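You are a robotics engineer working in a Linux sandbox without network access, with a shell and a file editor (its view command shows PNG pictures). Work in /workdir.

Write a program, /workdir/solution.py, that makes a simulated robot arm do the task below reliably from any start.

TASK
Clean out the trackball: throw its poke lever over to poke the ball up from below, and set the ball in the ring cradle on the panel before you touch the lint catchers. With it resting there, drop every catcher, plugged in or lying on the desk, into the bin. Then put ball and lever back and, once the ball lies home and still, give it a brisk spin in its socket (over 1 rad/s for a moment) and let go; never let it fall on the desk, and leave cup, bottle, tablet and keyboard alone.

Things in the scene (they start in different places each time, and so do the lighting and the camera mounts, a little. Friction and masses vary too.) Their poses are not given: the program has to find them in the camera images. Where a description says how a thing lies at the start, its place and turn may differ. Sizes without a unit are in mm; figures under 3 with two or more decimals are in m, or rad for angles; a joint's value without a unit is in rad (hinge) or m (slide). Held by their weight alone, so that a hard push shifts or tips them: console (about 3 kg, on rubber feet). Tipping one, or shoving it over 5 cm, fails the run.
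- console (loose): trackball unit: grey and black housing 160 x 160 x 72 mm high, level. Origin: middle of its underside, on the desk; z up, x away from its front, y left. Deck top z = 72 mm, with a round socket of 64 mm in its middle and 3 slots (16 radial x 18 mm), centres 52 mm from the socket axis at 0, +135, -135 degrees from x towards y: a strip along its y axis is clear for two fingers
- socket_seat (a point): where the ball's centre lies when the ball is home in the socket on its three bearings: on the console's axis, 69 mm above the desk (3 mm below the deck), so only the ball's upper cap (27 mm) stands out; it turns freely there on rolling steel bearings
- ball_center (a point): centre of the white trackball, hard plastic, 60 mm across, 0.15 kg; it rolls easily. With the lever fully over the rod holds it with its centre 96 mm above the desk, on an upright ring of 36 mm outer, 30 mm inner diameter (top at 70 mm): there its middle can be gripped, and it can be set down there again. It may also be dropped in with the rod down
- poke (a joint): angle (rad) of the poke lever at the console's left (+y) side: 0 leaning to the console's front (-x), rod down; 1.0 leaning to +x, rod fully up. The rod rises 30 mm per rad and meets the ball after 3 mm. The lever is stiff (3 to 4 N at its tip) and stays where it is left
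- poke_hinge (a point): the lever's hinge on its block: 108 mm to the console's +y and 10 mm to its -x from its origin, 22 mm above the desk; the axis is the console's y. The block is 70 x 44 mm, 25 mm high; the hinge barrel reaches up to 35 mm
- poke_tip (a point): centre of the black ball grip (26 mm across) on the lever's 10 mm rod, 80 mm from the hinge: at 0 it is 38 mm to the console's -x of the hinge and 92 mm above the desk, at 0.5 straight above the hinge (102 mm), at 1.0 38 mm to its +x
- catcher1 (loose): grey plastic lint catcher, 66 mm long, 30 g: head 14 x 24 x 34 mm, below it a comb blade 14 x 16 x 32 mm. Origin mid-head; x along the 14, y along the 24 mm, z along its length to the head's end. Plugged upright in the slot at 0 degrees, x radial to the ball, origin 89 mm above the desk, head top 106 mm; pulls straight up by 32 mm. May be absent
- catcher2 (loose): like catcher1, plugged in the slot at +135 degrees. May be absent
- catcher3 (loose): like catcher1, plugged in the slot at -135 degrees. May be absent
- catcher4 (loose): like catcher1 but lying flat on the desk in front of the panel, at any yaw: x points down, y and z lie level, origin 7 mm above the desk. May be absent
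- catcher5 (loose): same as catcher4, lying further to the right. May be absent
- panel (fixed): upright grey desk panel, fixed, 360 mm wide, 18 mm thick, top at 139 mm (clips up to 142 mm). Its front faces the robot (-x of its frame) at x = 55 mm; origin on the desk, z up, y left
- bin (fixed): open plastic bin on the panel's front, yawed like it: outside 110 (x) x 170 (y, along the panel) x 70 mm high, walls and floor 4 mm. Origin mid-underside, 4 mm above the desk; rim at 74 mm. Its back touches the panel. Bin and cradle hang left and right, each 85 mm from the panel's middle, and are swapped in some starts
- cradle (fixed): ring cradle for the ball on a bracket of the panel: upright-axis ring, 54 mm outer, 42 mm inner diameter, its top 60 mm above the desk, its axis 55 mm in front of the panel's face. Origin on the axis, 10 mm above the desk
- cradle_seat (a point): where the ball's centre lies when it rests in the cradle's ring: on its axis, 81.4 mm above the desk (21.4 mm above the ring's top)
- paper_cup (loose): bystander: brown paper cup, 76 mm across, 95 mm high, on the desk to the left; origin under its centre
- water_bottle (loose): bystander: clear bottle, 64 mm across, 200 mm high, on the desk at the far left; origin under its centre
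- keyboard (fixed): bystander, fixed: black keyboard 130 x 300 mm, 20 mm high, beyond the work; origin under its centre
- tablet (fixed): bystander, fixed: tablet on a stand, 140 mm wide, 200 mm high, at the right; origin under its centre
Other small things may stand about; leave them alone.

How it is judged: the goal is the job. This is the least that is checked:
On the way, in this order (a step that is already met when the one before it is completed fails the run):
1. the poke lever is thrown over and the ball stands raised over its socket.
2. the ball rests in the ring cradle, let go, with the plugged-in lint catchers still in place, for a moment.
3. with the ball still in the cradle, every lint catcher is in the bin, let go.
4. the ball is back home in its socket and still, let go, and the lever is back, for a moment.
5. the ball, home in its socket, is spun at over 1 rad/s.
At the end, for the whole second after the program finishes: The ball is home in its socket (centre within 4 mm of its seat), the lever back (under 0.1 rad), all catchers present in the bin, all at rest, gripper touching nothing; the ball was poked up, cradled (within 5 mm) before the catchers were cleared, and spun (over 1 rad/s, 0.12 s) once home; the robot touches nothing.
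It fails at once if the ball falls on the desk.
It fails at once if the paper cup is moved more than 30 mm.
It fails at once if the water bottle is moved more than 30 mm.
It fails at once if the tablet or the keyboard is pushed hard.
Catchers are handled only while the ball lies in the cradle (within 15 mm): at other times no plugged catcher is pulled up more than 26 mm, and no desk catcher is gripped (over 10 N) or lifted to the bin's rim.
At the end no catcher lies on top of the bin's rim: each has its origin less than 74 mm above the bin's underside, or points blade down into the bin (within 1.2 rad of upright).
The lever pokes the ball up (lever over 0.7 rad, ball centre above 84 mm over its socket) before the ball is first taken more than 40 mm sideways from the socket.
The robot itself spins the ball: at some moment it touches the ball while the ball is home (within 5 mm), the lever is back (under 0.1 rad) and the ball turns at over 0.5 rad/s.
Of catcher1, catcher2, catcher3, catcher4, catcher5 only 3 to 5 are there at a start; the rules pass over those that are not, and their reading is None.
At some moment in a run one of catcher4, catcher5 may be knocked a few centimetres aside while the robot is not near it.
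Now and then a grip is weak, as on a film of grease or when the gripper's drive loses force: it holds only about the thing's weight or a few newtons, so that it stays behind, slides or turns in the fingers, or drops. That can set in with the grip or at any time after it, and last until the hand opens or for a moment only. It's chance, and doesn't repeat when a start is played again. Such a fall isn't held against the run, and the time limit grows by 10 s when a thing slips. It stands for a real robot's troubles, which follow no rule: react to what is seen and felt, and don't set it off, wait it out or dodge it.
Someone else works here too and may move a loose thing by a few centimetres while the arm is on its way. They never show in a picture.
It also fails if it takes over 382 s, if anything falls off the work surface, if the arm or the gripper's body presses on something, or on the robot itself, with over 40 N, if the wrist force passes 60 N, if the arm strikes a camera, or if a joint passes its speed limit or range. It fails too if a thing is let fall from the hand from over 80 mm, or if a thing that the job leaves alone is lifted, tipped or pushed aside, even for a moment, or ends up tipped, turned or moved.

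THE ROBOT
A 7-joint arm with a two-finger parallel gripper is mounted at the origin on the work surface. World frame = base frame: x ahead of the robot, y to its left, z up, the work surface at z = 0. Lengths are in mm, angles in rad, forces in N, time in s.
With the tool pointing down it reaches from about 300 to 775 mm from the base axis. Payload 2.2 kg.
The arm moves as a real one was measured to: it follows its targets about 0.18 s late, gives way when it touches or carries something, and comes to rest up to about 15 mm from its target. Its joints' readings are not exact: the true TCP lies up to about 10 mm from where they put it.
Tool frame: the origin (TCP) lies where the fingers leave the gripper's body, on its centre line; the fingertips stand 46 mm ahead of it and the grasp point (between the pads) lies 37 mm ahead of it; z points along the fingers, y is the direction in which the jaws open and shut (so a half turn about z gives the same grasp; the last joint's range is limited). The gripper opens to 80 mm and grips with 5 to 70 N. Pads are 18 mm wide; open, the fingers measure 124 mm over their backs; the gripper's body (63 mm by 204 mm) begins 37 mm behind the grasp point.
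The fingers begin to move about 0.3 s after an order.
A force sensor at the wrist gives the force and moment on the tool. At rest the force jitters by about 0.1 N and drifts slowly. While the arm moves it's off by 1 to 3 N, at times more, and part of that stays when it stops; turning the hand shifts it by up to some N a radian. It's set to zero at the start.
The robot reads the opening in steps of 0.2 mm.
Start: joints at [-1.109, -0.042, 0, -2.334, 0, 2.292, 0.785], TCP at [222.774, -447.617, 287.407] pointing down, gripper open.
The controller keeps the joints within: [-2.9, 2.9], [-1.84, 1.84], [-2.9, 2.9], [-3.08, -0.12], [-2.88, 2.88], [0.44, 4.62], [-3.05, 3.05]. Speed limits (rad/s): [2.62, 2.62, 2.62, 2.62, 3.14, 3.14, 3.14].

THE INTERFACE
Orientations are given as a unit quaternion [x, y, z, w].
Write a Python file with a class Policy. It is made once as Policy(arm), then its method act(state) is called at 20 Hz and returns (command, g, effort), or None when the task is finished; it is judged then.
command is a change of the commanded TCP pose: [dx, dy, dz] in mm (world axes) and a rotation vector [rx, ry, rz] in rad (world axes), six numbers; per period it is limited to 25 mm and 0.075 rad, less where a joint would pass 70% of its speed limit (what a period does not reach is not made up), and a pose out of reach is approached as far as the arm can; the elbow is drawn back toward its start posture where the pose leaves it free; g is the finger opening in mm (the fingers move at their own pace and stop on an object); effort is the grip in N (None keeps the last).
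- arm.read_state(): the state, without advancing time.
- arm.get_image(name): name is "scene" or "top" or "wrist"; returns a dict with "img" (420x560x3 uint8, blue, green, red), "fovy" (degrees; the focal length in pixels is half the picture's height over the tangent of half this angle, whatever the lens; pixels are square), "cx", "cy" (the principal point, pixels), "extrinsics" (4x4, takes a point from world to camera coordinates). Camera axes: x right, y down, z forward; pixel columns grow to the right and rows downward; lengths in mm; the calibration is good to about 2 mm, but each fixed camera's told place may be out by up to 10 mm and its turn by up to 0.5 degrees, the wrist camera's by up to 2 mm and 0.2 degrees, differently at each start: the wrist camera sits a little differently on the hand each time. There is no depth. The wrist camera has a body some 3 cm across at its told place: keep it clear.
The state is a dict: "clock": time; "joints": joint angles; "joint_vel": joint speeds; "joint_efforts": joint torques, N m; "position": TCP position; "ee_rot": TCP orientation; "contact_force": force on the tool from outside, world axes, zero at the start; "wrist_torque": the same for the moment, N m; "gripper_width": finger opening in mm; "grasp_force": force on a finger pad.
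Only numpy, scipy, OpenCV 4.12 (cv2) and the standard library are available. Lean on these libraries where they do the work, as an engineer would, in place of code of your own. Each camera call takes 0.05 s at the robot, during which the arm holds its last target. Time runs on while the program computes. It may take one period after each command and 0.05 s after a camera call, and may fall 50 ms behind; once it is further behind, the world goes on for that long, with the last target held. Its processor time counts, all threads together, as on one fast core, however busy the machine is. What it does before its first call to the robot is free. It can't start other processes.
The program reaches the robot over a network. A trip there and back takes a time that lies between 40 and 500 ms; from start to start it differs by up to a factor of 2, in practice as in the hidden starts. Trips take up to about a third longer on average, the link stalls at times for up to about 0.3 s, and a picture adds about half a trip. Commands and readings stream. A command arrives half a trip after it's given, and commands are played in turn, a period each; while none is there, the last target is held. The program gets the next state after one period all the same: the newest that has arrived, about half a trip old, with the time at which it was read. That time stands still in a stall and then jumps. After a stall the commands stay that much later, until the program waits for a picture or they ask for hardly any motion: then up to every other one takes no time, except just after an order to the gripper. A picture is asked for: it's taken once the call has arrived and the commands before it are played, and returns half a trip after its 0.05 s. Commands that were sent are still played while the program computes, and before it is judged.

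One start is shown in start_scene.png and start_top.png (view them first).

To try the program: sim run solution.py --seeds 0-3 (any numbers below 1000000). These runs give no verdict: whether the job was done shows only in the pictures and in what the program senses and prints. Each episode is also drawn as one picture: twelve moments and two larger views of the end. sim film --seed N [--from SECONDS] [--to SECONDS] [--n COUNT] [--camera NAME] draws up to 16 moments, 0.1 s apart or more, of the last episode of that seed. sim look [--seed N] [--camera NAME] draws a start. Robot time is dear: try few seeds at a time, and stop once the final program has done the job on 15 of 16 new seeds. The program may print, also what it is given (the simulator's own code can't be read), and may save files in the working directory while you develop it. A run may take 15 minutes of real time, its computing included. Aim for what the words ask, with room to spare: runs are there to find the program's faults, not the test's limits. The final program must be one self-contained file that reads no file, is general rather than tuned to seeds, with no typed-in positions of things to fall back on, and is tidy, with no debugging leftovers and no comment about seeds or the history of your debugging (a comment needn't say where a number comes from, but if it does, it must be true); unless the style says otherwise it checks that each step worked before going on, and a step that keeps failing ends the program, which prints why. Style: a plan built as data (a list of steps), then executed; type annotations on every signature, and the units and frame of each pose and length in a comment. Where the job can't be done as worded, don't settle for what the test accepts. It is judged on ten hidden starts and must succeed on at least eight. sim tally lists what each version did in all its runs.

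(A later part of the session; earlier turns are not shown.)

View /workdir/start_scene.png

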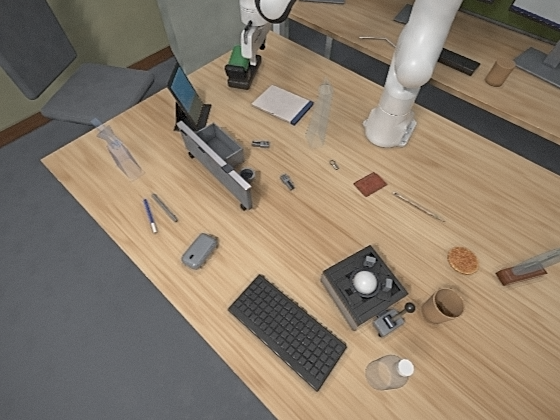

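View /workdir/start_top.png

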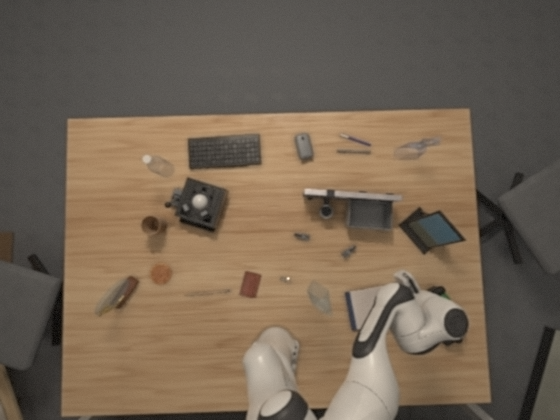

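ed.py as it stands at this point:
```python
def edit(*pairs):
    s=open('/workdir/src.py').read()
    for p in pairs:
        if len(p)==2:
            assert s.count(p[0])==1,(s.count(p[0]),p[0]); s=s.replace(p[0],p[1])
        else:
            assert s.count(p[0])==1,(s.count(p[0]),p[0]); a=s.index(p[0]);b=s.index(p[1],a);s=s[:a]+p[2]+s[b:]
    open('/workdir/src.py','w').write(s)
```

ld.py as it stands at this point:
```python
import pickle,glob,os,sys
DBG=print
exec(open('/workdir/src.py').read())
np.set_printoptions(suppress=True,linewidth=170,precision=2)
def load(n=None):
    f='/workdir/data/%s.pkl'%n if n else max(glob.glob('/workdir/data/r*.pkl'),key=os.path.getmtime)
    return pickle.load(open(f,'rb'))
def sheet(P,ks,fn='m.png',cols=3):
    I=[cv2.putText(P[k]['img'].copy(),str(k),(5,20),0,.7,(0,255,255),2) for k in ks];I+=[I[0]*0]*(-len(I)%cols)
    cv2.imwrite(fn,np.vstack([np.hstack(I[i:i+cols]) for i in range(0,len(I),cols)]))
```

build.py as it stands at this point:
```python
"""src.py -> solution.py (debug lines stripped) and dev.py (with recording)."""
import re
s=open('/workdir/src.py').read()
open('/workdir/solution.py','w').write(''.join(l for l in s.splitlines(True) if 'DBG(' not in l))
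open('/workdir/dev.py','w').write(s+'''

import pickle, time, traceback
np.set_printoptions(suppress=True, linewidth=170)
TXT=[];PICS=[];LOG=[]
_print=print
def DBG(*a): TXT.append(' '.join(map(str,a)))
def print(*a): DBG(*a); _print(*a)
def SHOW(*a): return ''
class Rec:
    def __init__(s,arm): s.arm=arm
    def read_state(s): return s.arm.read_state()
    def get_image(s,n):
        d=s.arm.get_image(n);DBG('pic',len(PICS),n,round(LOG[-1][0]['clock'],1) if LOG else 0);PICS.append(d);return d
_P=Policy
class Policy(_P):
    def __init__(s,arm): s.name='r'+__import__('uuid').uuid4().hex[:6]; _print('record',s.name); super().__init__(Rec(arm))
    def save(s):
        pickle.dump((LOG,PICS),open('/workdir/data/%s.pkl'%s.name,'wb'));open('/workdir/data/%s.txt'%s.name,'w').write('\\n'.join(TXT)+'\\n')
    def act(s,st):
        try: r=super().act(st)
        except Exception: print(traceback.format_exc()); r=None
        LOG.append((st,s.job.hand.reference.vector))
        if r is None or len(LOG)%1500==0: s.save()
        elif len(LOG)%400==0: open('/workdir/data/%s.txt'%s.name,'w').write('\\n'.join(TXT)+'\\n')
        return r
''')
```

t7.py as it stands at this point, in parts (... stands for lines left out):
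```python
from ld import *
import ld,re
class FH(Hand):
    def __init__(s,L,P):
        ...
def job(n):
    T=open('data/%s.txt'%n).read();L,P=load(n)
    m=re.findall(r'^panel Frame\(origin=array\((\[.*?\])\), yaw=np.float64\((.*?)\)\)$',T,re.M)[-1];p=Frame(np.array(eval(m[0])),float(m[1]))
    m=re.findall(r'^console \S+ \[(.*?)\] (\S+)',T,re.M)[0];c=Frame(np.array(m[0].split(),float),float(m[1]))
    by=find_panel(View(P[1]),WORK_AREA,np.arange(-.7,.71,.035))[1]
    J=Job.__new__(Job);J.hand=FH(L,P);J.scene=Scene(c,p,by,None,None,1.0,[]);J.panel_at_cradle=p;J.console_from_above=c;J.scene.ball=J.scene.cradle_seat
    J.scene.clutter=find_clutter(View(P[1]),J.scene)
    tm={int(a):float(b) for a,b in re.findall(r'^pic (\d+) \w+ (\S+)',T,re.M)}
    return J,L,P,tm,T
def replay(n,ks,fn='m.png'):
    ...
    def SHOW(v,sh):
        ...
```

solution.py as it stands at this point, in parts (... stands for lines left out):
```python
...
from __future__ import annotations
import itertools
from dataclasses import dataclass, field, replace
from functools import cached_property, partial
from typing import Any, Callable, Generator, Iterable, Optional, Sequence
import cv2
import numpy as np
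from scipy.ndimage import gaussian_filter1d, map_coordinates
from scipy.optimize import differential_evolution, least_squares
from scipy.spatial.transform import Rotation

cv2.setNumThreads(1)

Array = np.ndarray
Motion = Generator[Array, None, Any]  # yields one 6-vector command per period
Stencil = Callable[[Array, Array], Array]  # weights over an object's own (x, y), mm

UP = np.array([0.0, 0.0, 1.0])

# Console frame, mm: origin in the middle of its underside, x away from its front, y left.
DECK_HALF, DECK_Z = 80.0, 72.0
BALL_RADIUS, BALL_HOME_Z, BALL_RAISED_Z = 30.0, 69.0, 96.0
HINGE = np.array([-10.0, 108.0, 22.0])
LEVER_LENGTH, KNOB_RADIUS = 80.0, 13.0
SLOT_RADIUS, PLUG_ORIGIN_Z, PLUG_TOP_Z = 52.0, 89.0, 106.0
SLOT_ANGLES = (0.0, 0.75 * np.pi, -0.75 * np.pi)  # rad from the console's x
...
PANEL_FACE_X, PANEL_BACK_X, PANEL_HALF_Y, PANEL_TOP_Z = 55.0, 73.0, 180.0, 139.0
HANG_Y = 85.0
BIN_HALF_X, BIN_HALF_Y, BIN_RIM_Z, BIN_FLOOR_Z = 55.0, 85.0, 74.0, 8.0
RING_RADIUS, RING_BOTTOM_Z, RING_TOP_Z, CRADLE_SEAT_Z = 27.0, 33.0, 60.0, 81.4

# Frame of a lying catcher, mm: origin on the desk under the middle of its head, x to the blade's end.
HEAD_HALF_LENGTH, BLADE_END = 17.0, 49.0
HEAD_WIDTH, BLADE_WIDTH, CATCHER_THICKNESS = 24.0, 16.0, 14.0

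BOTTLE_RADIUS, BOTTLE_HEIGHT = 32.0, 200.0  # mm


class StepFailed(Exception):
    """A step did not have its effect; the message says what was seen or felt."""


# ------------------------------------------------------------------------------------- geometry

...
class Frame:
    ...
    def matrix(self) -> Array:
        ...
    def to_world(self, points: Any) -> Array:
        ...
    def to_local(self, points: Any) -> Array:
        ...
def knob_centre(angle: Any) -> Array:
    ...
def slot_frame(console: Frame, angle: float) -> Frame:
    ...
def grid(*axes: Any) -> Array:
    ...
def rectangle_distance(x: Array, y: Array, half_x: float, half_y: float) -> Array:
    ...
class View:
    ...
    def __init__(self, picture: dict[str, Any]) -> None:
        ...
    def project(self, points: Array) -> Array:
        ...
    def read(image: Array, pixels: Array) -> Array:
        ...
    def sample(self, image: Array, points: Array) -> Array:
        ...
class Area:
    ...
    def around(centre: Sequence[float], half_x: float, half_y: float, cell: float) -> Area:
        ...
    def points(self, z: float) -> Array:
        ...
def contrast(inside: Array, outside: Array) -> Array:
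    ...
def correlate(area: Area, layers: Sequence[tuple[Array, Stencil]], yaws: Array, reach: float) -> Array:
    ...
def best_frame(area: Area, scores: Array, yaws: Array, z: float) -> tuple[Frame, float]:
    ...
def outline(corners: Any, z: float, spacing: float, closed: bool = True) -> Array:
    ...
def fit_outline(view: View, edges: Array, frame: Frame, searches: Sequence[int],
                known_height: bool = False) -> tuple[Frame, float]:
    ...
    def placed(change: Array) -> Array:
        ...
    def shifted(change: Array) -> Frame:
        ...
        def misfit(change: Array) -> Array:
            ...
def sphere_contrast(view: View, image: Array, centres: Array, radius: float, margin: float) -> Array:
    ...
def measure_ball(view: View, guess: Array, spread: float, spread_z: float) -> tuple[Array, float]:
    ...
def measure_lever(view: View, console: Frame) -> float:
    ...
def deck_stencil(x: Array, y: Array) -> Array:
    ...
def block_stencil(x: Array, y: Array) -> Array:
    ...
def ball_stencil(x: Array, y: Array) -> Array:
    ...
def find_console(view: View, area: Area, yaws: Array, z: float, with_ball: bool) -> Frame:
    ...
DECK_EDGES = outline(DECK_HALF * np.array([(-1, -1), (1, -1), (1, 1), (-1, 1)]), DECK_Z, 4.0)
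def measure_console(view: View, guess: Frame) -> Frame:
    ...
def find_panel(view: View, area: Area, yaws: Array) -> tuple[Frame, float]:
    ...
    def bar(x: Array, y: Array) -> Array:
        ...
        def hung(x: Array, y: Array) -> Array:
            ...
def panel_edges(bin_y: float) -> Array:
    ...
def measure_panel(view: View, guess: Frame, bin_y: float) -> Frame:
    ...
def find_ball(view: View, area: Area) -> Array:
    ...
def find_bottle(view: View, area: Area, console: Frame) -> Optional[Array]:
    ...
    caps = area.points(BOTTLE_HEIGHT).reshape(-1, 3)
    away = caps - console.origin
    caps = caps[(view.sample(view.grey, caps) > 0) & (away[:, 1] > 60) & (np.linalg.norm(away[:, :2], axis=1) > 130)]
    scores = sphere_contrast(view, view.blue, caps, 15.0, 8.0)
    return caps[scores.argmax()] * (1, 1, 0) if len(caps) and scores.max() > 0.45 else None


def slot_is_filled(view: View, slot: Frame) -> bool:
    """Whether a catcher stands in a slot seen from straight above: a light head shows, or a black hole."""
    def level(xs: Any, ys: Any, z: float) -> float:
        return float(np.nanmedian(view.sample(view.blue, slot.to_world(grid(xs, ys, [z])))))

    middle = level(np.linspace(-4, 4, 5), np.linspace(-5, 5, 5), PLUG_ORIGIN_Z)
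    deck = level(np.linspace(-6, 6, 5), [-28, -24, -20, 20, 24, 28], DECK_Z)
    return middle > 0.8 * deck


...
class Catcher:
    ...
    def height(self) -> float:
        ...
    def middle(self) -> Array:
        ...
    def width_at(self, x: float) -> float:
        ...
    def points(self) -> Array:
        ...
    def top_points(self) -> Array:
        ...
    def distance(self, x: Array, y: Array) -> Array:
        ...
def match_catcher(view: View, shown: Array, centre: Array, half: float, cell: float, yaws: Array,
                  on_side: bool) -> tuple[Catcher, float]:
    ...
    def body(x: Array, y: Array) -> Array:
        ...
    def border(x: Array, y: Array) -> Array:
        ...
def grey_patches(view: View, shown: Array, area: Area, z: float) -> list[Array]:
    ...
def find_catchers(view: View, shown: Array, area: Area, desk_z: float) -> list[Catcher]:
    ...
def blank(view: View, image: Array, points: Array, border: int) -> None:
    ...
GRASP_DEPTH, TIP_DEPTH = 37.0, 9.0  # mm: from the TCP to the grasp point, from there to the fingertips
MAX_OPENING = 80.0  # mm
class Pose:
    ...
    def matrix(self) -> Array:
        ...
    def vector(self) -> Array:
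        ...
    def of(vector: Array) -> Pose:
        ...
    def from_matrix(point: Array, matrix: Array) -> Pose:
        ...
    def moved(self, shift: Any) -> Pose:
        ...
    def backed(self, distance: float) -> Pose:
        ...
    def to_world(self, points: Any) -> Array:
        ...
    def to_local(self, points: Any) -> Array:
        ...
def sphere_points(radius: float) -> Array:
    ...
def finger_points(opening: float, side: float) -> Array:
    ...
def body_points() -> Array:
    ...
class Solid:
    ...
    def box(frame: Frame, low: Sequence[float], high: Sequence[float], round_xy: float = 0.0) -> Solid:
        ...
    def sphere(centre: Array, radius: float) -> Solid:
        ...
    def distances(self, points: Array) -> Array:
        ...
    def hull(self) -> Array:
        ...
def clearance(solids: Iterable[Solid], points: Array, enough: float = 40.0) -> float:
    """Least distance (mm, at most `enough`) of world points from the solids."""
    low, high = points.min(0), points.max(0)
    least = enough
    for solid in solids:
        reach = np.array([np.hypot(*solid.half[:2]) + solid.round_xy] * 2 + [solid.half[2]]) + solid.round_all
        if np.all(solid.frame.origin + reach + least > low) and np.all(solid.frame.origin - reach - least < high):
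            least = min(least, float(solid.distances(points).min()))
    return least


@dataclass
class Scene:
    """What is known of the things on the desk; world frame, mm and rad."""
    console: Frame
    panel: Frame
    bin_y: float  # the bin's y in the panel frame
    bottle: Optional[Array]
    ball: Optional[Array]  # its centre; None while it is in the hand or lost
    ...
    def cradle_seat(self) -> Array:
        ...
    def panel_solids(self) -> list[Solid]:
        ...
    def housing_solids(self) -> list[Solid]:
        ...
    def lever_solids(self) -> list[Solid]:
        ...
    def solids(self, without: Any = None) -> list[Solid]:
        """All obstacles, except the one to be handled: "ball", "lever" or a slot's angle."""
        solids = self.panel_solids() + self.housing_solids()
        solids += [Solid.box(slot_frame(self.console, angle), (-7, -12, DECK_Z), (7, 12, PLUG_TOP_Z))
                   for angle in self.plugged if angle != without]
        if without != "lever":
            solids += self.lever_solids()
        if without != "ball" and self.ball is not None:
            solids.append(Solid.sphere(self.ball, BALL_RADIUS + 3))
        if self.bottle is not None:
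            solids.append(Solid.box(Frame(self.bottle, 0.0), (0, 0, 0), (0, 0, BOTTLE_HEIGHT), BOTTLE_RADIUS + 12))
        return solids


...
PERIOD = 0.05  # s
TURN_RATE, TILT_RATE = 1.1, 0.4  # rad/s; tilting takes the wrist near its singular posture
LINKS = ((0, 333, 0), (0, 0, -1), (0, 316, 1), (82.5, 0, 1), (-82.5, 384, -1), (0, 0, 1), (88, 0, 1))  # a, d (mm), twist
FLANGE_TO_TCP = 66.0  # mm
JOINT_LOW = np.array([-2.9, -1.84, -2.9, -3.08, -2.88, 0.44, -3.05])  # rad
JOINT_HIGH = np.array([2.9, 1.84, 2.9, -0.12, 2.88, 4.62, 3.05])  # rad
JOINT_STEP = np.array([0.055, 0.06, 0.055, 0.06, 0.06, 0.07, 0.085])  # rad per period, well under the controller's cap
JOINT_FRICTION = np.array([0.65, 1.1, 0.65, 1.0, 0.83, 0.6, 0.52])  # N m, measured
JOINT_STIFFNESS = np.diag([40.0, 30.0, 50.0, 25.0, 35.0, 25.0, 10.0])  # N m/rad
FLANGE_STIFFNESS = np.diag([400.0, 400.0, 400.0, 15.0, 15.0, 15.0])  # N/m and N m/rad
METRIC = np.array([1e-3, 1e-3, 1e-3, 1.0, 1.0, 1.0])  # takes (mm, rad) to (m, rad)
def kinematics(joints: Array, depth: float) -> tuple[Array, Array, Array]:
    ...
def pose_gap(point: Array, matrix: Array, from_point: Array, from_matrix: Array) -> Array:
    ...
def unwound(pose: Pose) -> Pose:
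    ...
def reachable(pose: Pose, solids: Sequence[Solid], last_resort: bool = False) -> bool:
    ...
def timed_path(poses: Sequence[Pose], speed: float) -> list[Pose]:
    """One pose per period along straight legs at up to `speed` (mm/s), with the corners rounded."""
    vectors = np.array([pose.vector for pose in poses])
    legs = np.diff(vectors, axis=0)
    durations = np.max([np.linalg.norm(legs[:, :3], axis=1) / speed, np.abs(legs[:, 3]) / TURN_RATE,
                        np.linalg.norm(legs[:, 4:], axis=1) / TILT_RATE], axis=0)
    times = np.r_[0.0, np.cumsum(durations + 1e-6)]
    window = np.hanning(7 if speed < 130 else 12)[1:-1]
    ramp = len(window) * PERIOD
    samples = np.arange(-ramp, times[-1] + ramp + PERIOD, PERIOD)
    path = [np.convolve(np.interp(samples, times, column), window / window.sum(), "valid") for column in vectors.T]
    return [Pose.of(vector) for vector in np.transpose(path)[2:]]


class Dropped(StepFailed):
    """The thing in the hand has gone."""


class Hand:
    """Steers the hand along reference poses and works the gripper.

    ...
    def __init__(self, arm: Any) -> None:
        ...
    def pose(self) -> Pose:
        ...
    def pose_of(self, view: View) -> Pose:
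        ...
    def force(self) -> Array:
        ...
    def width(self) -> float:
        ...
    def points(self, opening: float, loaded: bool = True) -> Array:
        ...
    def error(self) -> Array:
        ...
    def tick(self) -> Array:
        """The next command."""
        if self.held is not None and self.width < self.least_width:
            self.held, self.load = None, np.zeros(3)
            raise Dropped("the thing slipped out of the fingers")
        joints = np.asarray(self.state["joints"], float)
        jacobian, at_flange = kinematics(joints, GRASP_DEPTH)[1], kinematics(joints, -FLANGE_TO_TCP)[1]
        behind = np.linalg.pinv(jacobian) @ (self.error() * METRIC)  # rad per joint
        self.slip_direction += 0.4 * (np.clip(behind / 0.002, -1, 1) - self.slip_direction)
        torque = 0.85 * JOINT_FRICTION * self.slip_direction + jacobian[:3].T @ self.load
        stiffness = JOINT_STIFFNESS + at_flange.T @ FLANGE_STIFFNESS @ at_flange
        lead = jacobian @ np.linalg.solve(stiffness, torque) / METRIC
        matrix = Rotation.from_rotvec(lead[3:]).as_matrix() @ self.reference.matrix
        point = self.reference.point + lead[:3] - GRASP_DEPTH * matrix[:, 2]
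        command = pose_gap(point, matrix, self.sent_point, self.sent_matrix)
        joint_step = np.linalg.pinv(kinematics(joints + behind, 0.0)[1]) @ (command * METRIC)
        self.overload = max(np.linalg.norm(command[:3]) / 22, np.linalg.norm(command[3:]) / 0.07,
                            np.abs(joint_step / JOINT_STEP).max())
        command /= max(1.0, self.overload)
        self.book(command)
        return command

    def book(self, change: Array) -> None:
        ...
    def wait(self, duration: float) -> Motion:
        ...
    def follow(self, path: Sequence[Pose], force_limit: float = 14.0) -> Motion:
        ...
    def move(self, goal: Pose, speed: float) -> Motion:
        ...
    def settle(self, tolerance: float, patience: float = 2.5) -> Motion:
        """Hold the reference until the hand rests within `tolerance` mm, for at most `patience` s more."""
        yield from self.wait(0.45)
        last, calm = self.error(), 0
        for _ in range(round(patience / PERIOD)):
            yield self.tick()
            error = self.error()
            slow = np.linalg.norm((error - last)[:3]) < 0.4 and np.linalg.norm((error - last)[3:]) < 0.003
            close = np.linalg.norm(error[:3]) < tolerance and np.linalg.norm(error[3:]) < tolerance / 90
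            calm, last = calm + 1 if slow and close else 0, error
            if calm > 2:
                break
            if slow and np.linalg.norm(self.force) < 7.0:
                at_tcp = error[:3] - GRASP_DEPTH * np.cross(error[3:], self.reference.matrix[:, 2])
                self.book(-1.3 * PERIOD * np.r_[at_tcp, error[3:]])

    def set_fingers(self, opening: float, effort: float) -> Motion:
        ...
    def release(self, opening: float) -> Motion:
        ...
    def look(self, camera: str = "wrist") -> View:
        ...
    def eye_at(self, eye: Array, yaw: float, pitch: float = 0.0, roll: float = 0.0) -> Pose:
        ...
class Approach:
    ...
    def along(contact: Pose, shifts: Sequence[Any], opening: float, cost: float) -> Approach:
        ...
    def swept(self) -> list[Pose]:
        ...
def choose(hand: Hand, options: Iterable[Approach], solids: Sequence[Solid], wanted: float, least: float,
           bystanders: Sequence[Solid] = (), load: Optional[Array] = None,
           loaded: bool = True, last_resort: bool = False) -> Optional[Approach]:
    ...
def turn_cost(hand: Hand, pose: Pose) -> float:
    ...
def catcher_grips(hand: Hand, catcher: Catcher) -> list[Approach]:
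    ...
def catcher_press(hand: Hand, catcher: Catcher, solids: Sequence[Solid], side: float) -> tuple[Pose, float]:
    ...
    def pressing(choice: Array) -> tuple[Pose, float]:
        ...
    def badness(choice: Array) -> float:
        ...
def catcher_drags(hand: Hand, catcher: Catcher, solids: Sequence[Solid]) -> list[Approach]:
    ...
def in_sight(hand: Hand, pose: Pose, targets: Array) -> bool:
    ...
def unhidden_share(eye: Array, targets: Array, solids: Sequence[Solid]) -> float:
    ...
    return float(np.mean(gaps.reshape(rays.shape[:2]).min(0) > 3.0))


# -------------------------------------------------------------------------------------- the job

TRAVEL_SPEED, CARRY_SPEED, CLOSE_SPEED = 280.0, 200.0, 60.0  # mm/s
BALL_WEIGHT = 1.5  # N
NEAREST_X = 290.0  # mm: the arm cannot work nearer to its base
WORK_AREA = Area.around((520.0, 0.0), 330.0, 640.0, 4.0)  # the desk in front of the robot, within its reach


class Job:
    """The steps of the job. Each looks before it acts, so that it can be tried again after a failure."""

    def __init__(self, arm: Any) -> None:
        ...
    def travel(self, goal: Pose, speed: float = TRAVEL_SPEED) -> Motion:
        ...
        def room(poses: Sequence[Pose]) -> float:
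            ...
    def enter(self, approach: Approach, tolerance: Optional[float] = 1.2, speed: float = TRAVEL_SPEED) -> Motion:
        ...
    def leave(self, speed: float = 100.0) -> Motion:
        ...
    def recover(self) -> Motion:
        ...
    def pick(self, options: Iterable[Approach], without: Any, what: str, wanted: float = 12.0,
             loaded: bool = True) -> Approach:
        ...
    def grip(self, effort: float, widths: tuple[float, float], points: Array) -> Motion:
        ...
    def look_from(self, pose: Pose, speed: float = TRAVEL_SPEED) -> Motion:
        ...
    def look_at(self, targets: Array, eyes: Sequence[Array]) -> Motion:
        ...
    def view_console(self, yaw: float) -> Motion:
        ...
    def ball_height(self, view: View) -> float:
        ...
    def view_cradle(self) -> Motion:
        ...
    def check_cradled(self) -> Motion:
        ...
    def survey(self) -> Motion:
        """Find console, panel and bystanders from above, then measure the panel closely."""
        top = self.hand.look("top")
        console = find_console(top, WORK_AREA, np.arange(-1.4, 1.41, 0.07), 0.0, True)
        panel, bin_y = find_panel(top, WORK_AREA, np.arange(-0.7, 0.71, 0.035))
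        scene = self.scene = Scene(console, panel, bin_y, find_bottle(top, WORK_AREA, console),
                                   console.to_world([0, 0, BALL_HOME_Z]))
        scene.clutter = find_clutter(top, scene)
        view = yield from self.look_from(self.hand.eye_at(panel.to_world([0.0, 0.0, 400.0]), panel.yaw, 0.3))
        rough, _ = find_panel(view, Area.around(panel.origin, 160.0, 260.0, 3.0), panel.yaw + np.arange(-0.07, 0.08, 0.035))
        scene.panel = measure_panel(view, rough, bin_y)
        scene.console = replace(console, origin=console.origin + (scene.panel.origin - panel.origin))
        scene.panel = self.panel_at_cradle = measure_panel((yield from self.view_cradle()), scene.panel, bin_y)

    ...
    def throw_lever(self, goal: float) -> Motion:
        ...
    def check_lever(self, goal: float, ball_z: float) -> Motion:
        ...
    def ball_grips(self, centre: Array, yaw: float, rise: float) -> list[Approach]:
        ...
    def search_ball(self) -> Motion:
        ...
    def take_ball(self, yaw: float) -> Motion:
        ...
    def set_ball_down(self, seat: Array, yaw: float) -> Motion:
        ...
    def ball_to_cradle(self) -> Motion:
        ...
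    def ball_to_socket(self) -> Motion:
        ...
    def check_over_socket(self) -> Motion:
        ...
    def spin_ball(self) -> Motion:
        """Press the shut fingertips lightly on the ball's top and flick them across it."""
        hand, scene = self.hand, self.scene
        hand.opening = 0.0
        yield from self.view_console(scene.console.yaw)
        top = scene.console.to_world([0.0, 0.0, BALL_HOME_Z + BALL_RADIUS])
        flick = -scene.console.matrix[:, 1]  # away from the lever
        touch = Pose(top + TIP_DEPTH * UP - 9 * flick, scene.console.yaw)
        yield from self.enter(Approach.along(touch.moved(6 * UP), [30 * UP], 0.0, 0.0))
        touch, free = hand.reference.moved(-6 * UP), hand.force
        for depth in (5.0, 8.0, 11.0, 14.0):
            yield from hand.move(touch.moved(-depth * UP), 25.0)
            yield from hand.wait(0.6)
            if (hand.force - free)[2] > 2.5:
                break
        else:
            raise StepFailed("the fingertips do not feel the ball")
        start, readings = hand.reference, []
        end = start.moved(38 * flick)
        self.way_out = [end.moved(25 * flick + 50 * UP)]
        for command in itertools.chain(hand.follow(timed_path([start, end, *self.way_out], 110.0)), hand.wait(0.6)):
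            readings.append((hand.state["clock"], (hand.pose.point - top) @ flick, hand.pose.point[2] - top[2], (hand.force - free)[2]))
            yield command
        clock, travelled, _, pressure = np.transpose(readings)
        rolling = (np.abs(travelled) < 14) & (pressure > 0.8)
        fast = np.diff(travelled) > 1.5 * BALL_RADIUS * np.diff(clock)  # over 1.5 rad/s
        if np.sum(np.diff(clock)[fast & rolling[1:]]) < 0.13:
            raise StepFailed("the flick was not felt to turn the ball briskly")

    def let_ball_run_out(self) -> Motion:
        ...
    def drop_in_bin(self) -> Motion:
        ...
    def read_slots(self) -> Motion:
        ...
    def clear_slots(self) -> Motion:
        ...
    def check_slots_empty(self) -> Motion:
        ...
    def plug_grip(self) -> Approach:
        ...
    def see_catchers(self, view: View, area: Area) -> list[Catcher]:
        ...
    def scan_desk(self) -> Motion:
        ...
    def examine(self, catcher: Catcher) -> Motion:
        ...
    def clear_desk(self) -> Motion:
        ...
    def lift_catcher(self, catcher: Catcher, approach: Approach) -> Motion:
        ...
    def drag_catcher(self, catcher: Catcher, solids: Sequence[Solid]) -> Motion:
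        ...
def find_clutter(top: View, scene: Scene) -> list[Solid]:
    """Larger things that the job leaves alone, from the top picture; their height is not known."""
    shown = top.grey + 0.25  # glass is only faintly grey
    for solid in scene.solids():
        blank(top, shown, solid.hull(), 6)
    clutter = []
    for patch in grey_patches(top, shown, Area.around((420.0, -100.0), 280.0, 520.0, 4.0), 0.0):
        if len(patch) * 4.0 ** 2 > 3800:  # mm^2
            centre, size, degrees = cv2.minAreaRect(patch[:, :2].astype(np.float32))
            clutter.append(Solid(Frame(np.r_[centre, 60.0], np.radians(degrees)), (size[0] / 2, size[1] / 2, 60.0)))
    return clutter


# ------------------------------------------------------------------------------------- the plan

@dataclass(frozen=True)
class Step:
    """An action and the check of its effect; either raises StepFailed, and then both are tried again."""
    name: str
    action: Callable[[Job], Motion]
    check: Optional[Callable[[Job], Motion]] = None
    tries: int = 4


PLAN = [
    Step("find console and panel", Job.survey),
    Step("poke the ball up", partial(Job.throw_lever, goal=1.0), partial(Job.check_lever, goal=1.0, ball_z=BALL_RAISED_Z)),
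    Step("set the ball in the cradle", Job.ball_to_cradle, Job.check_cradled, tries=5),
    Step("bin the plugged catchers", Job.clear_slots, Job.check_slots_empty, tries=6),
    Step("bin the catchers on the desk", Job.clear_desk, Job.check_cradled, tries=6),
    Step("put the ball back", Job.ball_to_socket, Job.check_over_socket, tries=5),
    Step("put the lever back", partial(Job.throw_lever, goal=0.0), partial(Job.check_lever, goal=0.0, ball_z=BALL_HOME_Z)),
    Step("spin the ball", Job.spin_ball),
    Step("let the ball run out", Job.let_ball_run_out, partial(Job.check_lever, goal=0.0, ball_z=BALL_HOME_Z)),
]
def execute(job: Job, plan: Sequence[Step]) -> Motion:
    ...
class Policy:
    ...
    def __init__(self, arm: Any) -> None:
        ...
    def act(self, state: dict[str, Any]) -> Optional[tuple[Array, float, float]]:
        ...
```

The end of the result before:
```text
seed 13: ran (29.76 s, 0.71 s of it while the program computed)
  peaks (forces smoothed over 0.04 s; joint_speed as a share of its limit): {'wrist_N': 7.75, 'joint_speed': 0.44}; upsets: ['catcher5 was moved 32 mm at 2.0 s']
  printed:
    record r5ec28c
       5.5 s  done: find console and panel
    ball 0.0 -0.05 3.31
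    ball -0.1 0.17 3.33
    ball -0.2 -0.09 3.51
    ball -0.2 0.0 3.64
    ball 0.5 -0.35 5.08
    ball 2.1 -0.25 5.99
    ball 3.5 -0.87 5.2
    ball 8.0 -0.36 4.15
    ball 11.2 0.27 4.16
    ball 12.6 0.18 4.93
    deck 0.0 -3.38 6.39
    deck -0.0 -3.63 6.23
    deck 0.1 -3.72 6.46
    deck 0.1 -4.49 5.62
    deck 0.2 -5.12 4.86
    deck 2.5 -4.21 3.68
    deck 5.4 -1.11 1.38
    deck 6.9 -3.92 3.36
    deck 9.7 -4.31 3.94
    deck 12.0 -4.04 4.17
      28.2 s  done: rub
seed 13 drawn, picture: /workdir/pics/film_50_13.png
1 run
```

```bash
cd /workdir; python3 - <<'E'
from ed import edit
edit(
("BOTTLE_RADIUS, BOTTLE_HEIGHT = 32.0, 200.0  # mm\n","BOTTLE_RADIUS, BOTTLE_HEIGHT = 32.0, 200.0  # mm\nCUP_RADIUS, CUP_HEIGHT = 38.0, 95.0  # mm\n"),
('''def slot_is_filled''','''def find_cup(view: View, area: Area, console: Frame) -> Optional[Array]:
    """Foot of the paper cup (world, mm), from its dark brown mouth left of the console; None if none shows."""
    def mouth(x: Array, y: Array) -> Array:
        radius = np.hypot(x, y)
        return contrast(radius < CUP_RADIUS - 3, (radius > CUP_RADIUS + 2) & (radius < CUP_RADIUS + 20))

    points = area.points(CUP_HEIGHT)
    brightness = np.log(view.sample(view.blue, points) + 10.0)
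    warm = view.sample(view.grey, points) < -0.8
    scores = correlate(area, [((np.nanmedian(brightness) - brightness) * warm, mouth)], np.zeros(1), 60.0)
    away = points - console.origin
    scores[:, (away[..., 1] < 60) | (np.linalg.norm(away[..., :2], axis=-1) < 130) | (points[..., 0] < NEAREST_X + 40)] = 0.0
    frame, score = best_frame(area, scores, np.zeros(1), 0.0)
    DBG('cup', frame.origin, round(score, 2))
    return frame.origin if score > 0.12 else None


def slot_is_filled'''),
("NEAREST_X = 290.0  # mm: the arm cannot work nearer to its base\n",""),
("UP = np.array([0.0, 0.0, 1.0])\n","UP = np.array([0.0, 0.0, 1.0])\nNEAREST_X = 290.0  # mm: the arm cannot work nearer to its base\n"),
)
E
cat > t11.py <<'E'
from ld import *
import ld
ims=[]
for f in sorted(glob.glob('data/p0*')):
    d=pickle.load(open(f,'rb'));v=View(d['top'])
    c=find_console(v,WORK_AREA,np.arange(-1.4,1.41,.07),0,True);cup=find_cup(v,WORK_AREA,c);b=find_bottle(v,WORK_AREA,c)
    print('      ',c.origin,round(c.yaw,2),c.to_local(cup) if cup is not None else None,c.to_local(b))
    im=cv2.resize(d['top']['img'],None,fx=2,fy=2,interpolation=2);t=np.arange(0,6.3,.3)
    P=[c.to_world(DECK_EDGES[::3,:3]),c.to_world(knob_centre([0])),b+np.c_[15*np.cos(t),15*np.sin(t),0*t+200]]
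    if cup is not None:P.append(cup+np.c_[38*np.cos(t),38*np.sin(t),0*t+95])
    for p in v.project(np.vstack(P)): cv2.circle(im,(round(p[0]*2+.5),round(p[1]*2+.5)),0,(0,255,0),-1)
    ims.append(im[280:560,240:560])
ims+=[ims[0]*0]*4
cv2.imwrite('m.png',np.vstack([np.hstack(ims[i:i+6]) for i in range(0,30,6)]))
E
python3 t11.py | paste - -
```

View /workdir/m.png

```text
cup [526. 468.   0.] 0.28	       [450.  72.   0.] 0.07 [103.51 389.71   0.  ] [219.02 321.47   0.  ]
cup [486. 524.   0.] 0.38	       [570.  72.   0.] 0.0 [-84. 452.   0.] [140. 328.   0.]
cup [470. 500.   0.] 0.39	       [510.  68.   0.] -0.35 [-185.71  392.09    0.  ] [ 58.35 353.43   0.  ]
cup [526. 464.   0.] 0.42	       [566. 128.   0.] -0.49 [-193.42  277.64    0.  ] [  5.87 320.47   0.  ]
cup [506. 500.   0.] 0.26	       [478. 228.   0.] -0.35 [-66.97 265.11   0.  ] [130.62 213.75   0.  ]
cup [530. 440.   0.] 0.38	       [470. 228.   0.] 0.14 [ 89.   201.55   0.  ] [275.71 179.28   0.  ]
cup [502. 456.   0.] 0.34	       [546. 216.   0.] -0.35 [-123.63  210.36    0.  ] [ 83.81 213.69   0.  ]
cup [542. 464.   0.] 0.23	       [498. 152.   0.] 0.28 [128.51 287.69   0.  ] [217.88 178.75   0.  ]
cup [486. 468.   0.] 0.29	       [486.  88.   0.] -0.28 [-105.02  365.2     0.  ] [129.   390.87   0.  ]
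cup [510. 500.   0.] 0.41	       [466. 216.   0.] 0.28 [120.77 260.78   0.  ] [310.62 110.46   0.  ]
cup [514. 440.   0.] 0.27	       [546. 128.   0.] -0.35 [-137.04  282.11    0.  ] [ 21.19 280.26   0.  ]
cup [422. 460.   0.] 0.27	       [474.  64.   0.] -0.21 [-133.41  376.46    0.  ] [ 90.67 399.68   0.  ]
cup [434. 500.   0.] 0.27	       [594. 180.   0.] -0.21 [-223.19  279.62    0.  ] [ 67.33 259.74   0.  ]
cup [450. 484.   0.] 0.32	       [542. 168.   0.] -0.56 [-245.8   218.86    0.  ] [-13.98 293.39   0.  ]
cup [454. 468.   0.] 0.27	       [458. 260.   0.] 0.21 [ 39.45 204.26   0.  ] [214.72 105.56   0.  ]
cup [478. 492.   0.] 0.15	       [526. 264.   0.] -0.07 [-63.83 224.08   0.  ] [157.8  151.41   0.  ]
cup [434. 476.   0.] 0.22	       [414. 240.   0.] 0.0 [ 20. 236.   0.] [208. 156.   0.]
cup [482. 488.   0.] 0.3	       [554. 228.   0.] 0.0 [-72. 260.   0.] [108. 168.   0.]
cup [410. 488.   0.] 0.26	       [542. 184.   0.] -0.28 [-210.87  255.68    0.  ] [ 85.28 253.44   0.  ]
cup [518. 480.   0.] 0.19	       [538.  92.   0.] -0.7 [-265.25  283.87    0.  ] [-95.05 348.79   0.  ]
cup [474. 484.   0.] 0.16	       [474. 244.   0.] 0.49 [112.95 211.76   0.  ] [258.35  25.4    0.  ]
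cup [442. 504.   0.] 0.21	       [446. 132.   0.] 0.14 [ 47.95 368.92   0.  ] [300.44 268.71   0.  ]
cup [470. 532.   0.] 0.36	       [522. 132.   0.] 0.0 [-52. 400.   0.] [200. 296.   0.]
cup [426. 528.   0.] 0.22	       [482.  96.   0.] -0.35 [-200.74  386.61    0.  ] [104.09 391.42   0.  ]
cup [454. 448.   0.] 0.41	       [434. 200.   0.] -0.07 [  2.61 248.79   0.  ] [230.61 256.76   0.  ]
cup [466. 504.   0.] 0.2	       [446. 216.   0.] -0.07 [ -0.19 288.69   0.  ] [223.39 188.09   0.  ]
```

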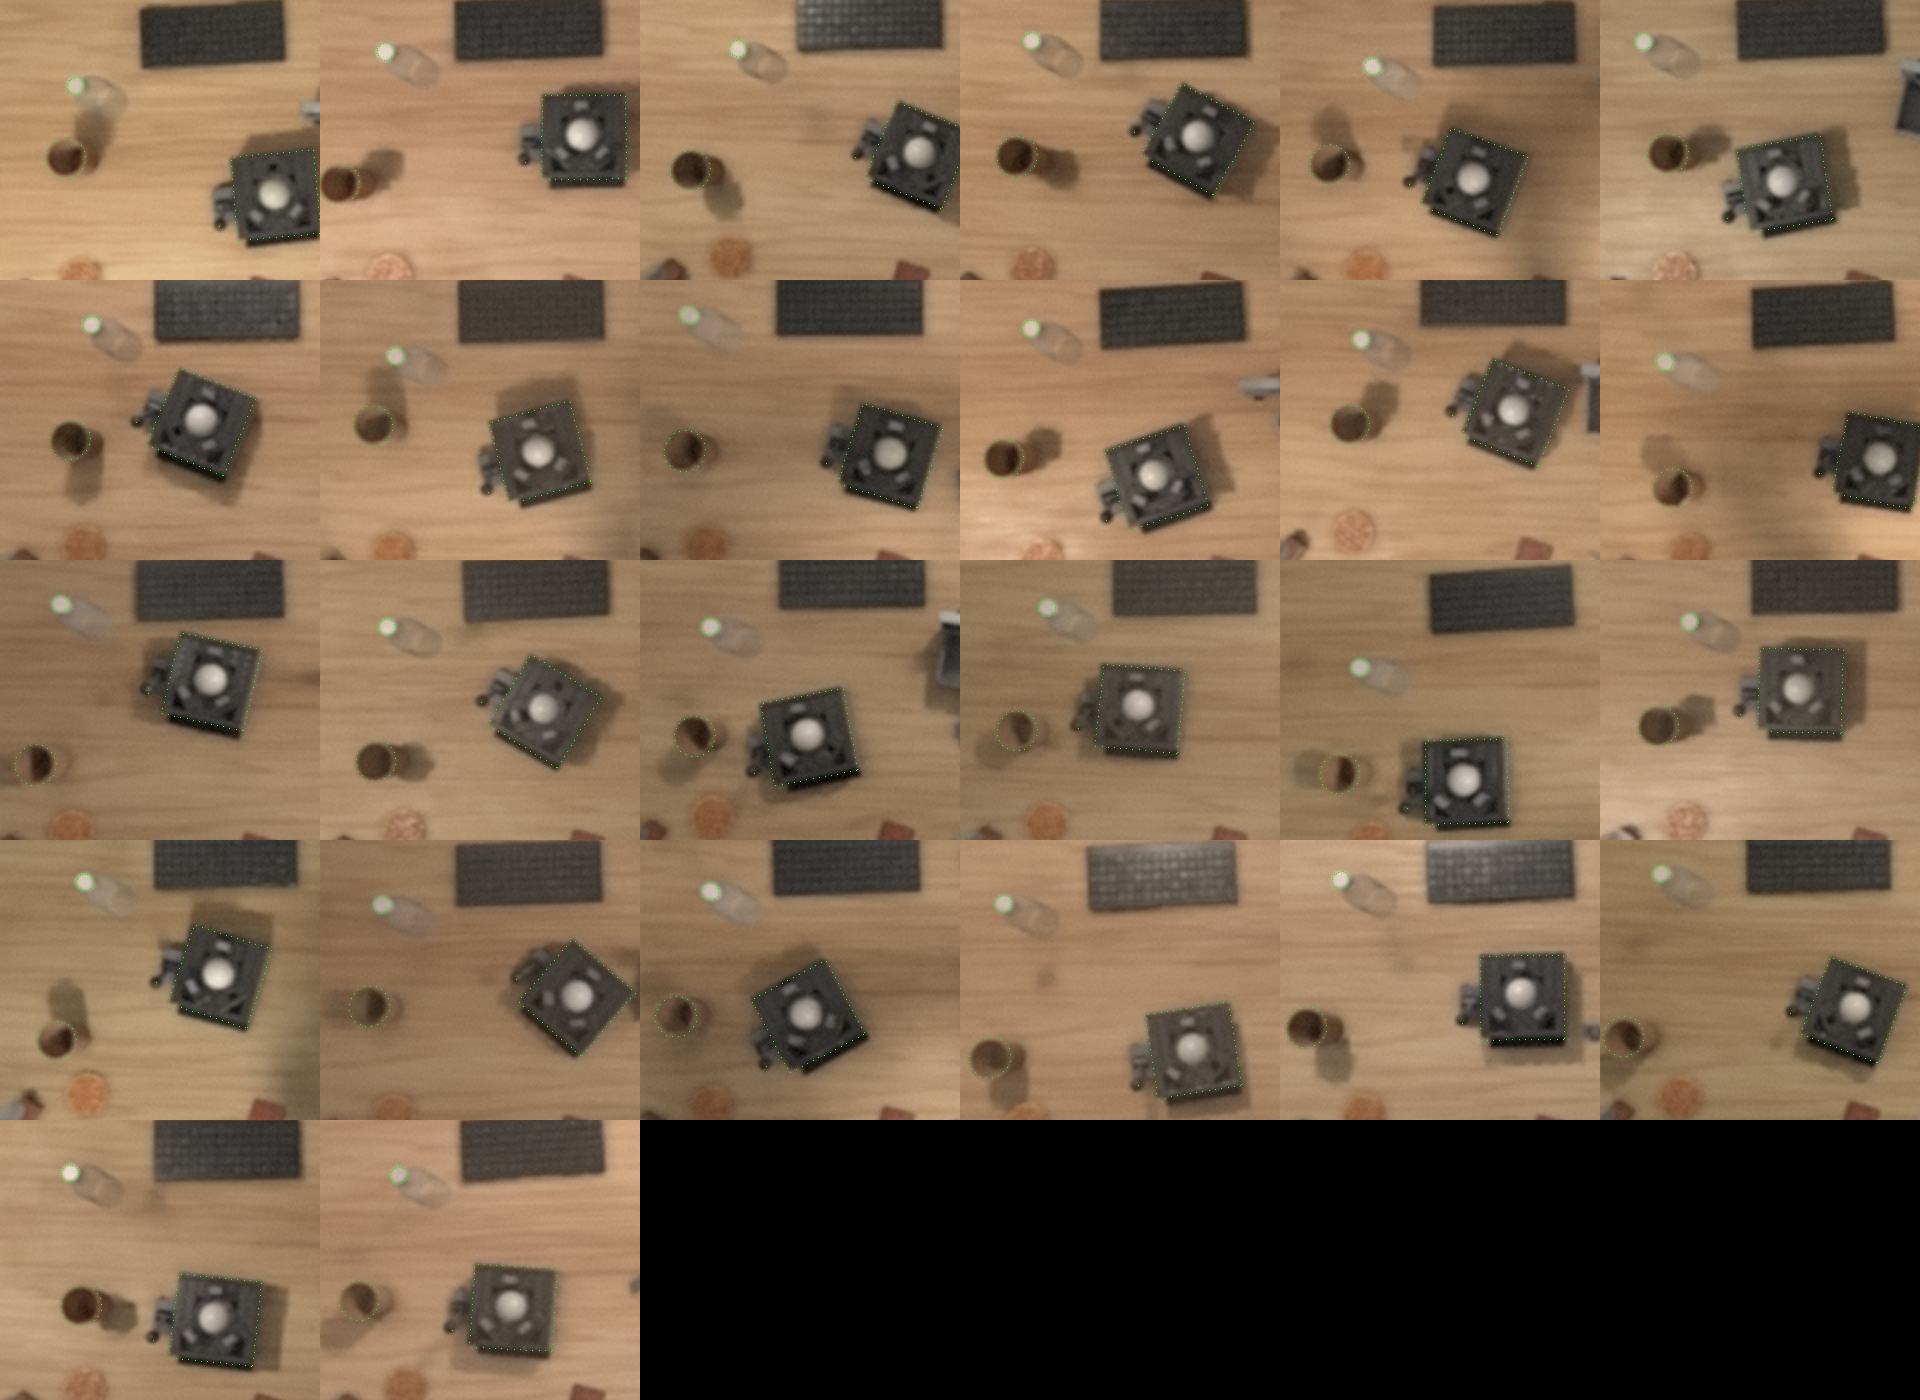

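```bash
cd /workdir; python3 - <<'E'
from ed import edit
edit(
# cup + bottle
("    bottle: Optional[Array]\n","    bottle: Optional[Array]  # its foot, if it was seen\n    cup: Optional[Array]  # likewise\n"),
('''        if self.bottle is not None:''','''        return solids

''','''        for foot, radius, height in ((self.bottle, BOTTLE_RADIUS, BOTTLE_HEIGHT), (self.cup, CUP_RADIUS, CUP_HEIGHT)):
            if foot is not None:  # seen from afar only, hence the extra room
                solids.append(Solid.box(Frame(foot, 0.0), (0, 0, 0), (0, 0, height + 5), radius + 12))
'''),
('''find_bottle(top, WORK_AREA, console),
                                   console''','''find_bottle(top, WORK_AREA, console),
                                   find_cup(top, WORK_AREA, console), console'''),
('''        scene.console = replace(console, origin=console.origin + (scene.panel.origin - panel.origin))
''','''        top_error = (scene.panel.origin - panel.origin) * (1, 1, 0)  # the top camera's, much the same everywhere
        scene.console = replace(console, origin=console.origin + top_error)
        scene.ball, scene.bottle, scene.cup = (None if point is None else point + top_error
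                                               for point in (scene.ball, scene.bottle, scene.cup))
'''),
("return frame.origin if score > 0.12 else None","return frame.origin if score > 0.1 else None"),
# waits
('''        last, calm = self.error(), 0''','''        DBG('settle\'''','''        last, read_at, calm = self.error(), self.clock, 0
        for _ in range(round(patience / PERIOD)):
            yield self.tick()
            if self.clock == read_at:  # the link has stalled
                continue
            error = self.error()
            slow = size(error - last) < 10.0 * (self.clock - read_at)  # 10 mm/s
            last, read_at, calm = error, self.clock, calm + 1 if slow and size(error) < tolerance else 0
            if calm > 2:
                break
            if slow and np.linalg.norm(self.force) < 7.0:
                at_tcp = error[:3] - GRASP_DEPTH * np.cross(error[3:], self.reference.matrix[:, 2])
                self.book(-1.3 * PERIOD * np.r_[at_tcp, error[3:]])
'''),
('''def unwound(''','''def size(gap: Array) -> float:
    """One figure (mm) for a pose gap: its shift, or what its turn amounts to at the hand's ends."""
    return float(max(np.linalg.norm(gap[:3]), 90.0 * np.linalg.norm(gap[3:])))


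def unwound('''),
("np.linalg.norm(self.hand.error() * (1, 1, 1, 100, 100, 100)) > 8","size(self.hand.error()) > 7"),
('''    @property
    def force(self)''','''    @property
    def clock(self) -> float:
        return float(self.state["clock"])

    @property
    def force(self)'''),
('''        widths = []
''','''    def release''','''        first = last = self.width
        ordered = changed = self.clock
        while self.clock < ordered + 3.0:
            yield self.tick()
            if abs(self.width - last) > 0.7:
                last, changed = self.width, self.clock
            if (abs(last - first) > 2 or abs(last - opening) < 2) and self.clock > changed + 0.3:
                return

'''),
('''            self.held, self.load = None, np.zeros(3)
            raise Dropped("the thing slipped out of the fingers")''','''            self.held, self.load, self.slips = None, np.zeros(3), self.slips + 1
            raise StepFailed("the thing slipped out of the fingers")'''),
('''class Dropped(StepFailed):
    """The thing in the hand has gone."""


''',''),
("        view = self.look()\n","        self.slips = 0\n        view = self.look()\n"),
# ball
('''        scene.ball, hand.load = None, BALL_WEIGHT * UP
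        yield from self.leave(CLOSE_SPEED)
''','''        hand.load = BALL_WEIGHT * UP
        yield from self.leave(CLOSE_SPEED)
        scene.ball = None
'''),
('''    def ball_to_cradle''','''    def check_over_socket''','''    def fetch_ball(self) -> Motion:
        """Make sure where the ball lies, and take it, unless it is in the hand already."""
        scene = self.scene
        if self.hand.held is not None:
            return
        if scene.ball is not None and np.linalg.norm(scene.console.to_local(scene.ball)[:2]) < 10:
            yield from self.check_over_socket()
            yield from self.take_ball(scene.console.yaw)
            return
        if scene.ball is not None and np.linalg.norm(scene.ball - scene.cradle_seat) < 15:
            yield from self.check_cradled()
        else:
            yield from self.search_ball()
        yield from self.take_ball(scene.panel.yaw)

    def ball_to_cradle(self) -> Motion:
        yield from self.fetch_ball()
        yield from self.set_ball_down(self.scene.cradle_seat, self.scene.panel.yaw)

    def ball_to_socket(self) -> Motion:
        scene = self.scene
        yield from self.fetch_ball()
        yield from self.view_console(scene.console.yaw)
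        yield from self.set_ball_down(scene.console.to_world([0.0, 0.0, BALL_RAISED_Z]), scene.console.yaw)

'''),
# spin
("TIP_DEPTH * UP - 9 * flick","TIP_DEPTH * UP - 10 * flick"),
('''        start, readings = hand.reference, []''','''    # The catchers''','''        start, readings = hand.reference, []
        end = start.moved(40 * flick)
        self.way_out = [end.moved(20 * flick + 50 * UP)]
        for command in itertools.chain(hand.follow(timed_path([start, end, *self.way_out], 95.0)), hand.wait(0.6)):
            force = hand.force - free
            readings.append((hand.clock, (hand.pose.point - top) @ flick, force[2], -force @ flick))
            yield command
        clock, travelled, pressure, drag = np.transpose(readings)
        fast = np.r_[np.diff(travelled) > 1.5 * BALL_RADIUS * np.diff(clock), False]  # over 1.5 rad/s
        rolling = fast & (travelled < 12) & (pressure > 0.8)
        DBG('flick', np.diff(clock)[rolling[:-1]].sum(), np.round(pressure[rolling], 1), np.round(drag[rolling], 1))
        # The ball is plain white, so its turning is felt: a skidding fingertip drags as hard as it presses.
        if np.diff(clock)[rolling[:-1]].sum() < 0.15 or drag[rolling].sum() > 0.75 * pressure[rolling].sum():
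            raise StepFailed("the flick was not felt to turn the ball briskly")

    def let_ball_run_out(self) -> Motion:
        yield from self.hand.wait(8.0)

'''),
# catchers
("find_catchers(view, shown, area, scene.panel.origin[2])","find_catchers(view, shown, area, scene.console.origin[2])"),
('''        yield from self.hand.move(contact.moved(-3 * UP), 30.0)  # the fingertips find the desk
''','''        yield from hand.move(contact.moved(-2.5 * UP), 30.0)  # the fingertips find the surface
        yield from hand.wait(0.45)
        if hand.error()[2] < -2.0:
            yield from hand.move(hand.reference.moved(-(hand.error()[2] + 1.0) * UP), 30.0)
'''),
('''        contact = approach.poses[0]
        yield from self.enter(replace(approach, poses=[contact.moved(5''','''        """Grip a lying catcher and take it into the open."""
        hand, contact = self.hand, approach.poses[0]
        yield from self.enter(replace(approach, poses=[contact.moved(5'''),
('''        view = yield from self.view_console(scene.console.yaw)
        for angle in SLOT_ANGLES:''','''        view = yield from self.view_console(scene.console.yaw)
        self.bare_deck = self.bare_deck or (view, scene.console)
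        for angle in SLOT_ANGLES:'''),
('''        yield from self.read_slots()
        while scene.plugged:''','''        if self.hand.slips and self.bare_deck:
            yield from self.clear_deck()
        yield from self.read_slots()
        while scene.plugged:'''),
('''    def check_slots_empty''','''    def clear_deck(self) -> Motion:
        """Bin a catcher that has slipped out of the fingers onto the console's deck, if one shows."""
        scene = self.scene
        view = yield from self.view_console(scene.console.yaw)
        shown = lighter_on_deck(view, scene.console, *self.bare_deck)
        DBG(SHOW(view, shown))
        area = Area.around(scene.console.origin, 130.0, 130.0, 2.0)
        for catcher in find_catchers(view, shown, area, scene.console.origin[2] + DECK_Z)[:1]:
            yield from self.lift_catcher(catcher, self.pick(catcher_grips(self.hand, catcher), "deck", "grip a catcher on the deck"))
            yield from self.drop_in_bin()

    def check_slots_empty'''),
("        self.way_out: Sequence","        self.bare_deck: Optional[tuple[View, Frame]] = None  # the console before any catcher was pulled\n        self.way_out: Sequence"),
('''def blank(''','''def lighter_on_deck(view: View, console: Frame, before: View, console_before: Frame) -> Array:
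    """Map of a picture: +1 where the deck is lighter than in an earlier one, -1 elsewhere on it, NaN off it."""
    corners = grid([-DECK_HALF, DECK_HALF], [-DECK_HALF, DECK_HALF], [DECK_Z])
    now, then = view.project(console.to_world(corners)), before.project(console_before.to_world(corners))
    warp = cv2.getPerspectiveTransform(then.astype(np.float32), now.astype(np.float32))
    earlier = cv2.warpPerspective(before.blue, warp, view.blue.shape[::-1])
    change = np.log((view.blue + 10.0) / (earlier + 10.0))
    deck = cv2.fillConvexPoly(np.zeros_like(change), cv2.convexHull(now.round().astype(np.int32)), 1.0) > 0
    lighter = (change > np.median(change[deck]) + 0.22).astype(np.float32)
    lighter = cv2.morphologyEx(cv2.medianBlur(lighter, 5), cv2.MORPH_CLOSE, np.ones((15, 15)))
    shown = np.where(deck, 2 * lighter - 1, np.nan).astype(np.float32)
    for angle in SLOT_ANGLES:  # a plugged head may have made these parts light before
        head = slot_frame(console, angle).to_world(grid([-7, 7], [-12, 12], [PLUG_TOP_Z]))
        blank(view, shown, head, 2)
    return shown


def blank('''),
('''    def housing_solids(self) -> list[Solid]:
        return [Solid.box(self.console, (-DECK_HALF, -DECK_HALF, 0), (DECK_HALF, DECK_HALF, DECK_Z)),''','''    def housing_solids(self, height: float) -> list[Solid]:
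        return [Solid.box(self.console, (-DECK_HALF, -DECK_HALF, 0), (DECK_HALF, DECK_HALF, height)),'''),
('''"ball", "lever" or a slot's angle."""
        solids = self.panel_solids() + self.housing_solids()''','''"ball", "lever", "deck" or a slot's angle."""
        solids = self.panel_solids() + self.housing_solids(DECK_Z - 15 if without == "deck" else DECK_Z)'''),
("Job.clear_desk, Job.check_cradled, tries=6","Job.clear_desk, tries=7"),
)
E
sed -i 's/J.scene=Scene(c,p,by,None,None,1.0,\[\])/J.scene=Scene(c,p,by,None,None,None,1.0,[])/' t7.py
python3 build.py; cp dev.py exp.py; cat >> exp.py <<'E'
# fault injection (test only): let things go on the way
_cs=Job.drop_in_bin; N=[0]
def drop(job):
    h=job.hand;N[0]+=1;c=job.scene.console
    if N[0] in (1,3):
        if N[0]==1: yield from h.move(replace(h.reference,point=c.to_world([25,-50,135]),pitch=.3),80)
        else: yield from job.travel(Pose(c.to_world([-90,-170,85]),h.reference.yaw,.0,.4))
        yield from h.wait(.4);held=h.held;h.held=None;yield from h.set_fingers(45,20);yield from h.move(h.reference.moved(50*UP),80);yield from h.set_fingers(0,20);h.held=held;job.way_out=[]
    yield from _cs(job)
Job.drop_in_bin=drop
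_sb=Job.set_ball_down; M=[0]
def sb(job,seat,yaw):
    h=job.hand;M[0]+=1
    if M[0]==2:
        yield from job.travel(Pose(np.array([430,-60,36.]),0.));yield from h.wait(.6);held=h.held;h.held=None;yield from h.set_fingers(80,20);yield from h.move(h.reference.moved(120*UP),120);yield from h.set_fingers(0,20);h.held=held
    yield from _sb(job,seat,yaw)
Job.set_ball_down=sb
E
sim run exp.py --seeds 14-15 | tee last.out
```

```text
seed 14: ran (275.8 s, 3.92 s of it while the program computed)
  peaks (forces smoothed over 0.04 s; joint_speed as a share of its limit): {'wrist_N': 9.18, 'joint_speed': 0.51}; upsets: ['catcher4 knocked at 23.0 s']
  printed:
    record r07f402
       6.3 s  done: find console and panel
      23.7 s  done: poke the ball up
      43.9 s  done: set the ball in the cradle
      65.6 s  bin the plugged catchers, try 1: the thing slipped out of the fingers
     106.3 s  bin the plugged catchers, try 2: the thing slipped out of the fingers
     120.1 s  done: bin the plugged catchers
     158.2 s  bin the catchers on the desk, try 1: the fingers closed to 24 mm with 1 N
     189.5 s  done: bin the catchers on the desk
     212.0 s  put the ball back, try 1: the thing slipped out of the fingers
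     240.8 s  done: put the ball back
     254.4 s  done: put the lever back
     264.0 s  done: spin the ball
     274.0 s  done: let the ball run out
seed 15: ran (274.68 s, 5.74 s of it while the program computed)
  peaks (forces smoothed over 0.04 s; joint_speed as a share of its limit): {'wrist_N': 10.94, 'joint_speed': 0.52}; upsets: ['catcher5 knocked at 41.9 s']
  printed:
    record rb07637
       5.5 s  done: find console and panel
      22.4 s  done: poke the ball up
      43.7 s  done: set the ball in the cradle
      65.3 s  bin the plugged catchers, try 1: the thing slipped out of the fingers
     103.0 s  bin the plugged catchers, try 2: the thing slipped out of the fingers
     116.2 s  done: bin the plugged catchers
     190.1 s  done: bin the catchers on the desk
     212.0 s  put the ball back, try 1: the thing slipped out of the fingers
     240.8 s  done: put the ball back
     254.0 s  done: put the lever back
     263.0 s  done: spin the ball
     272.9 s  done: let the ball run out
seed 14 drawn, picture: /workdir/pics/film_52_14.png
seed 15 drawn, picture: /workdir/pics/film_52_15.png
2 run
```

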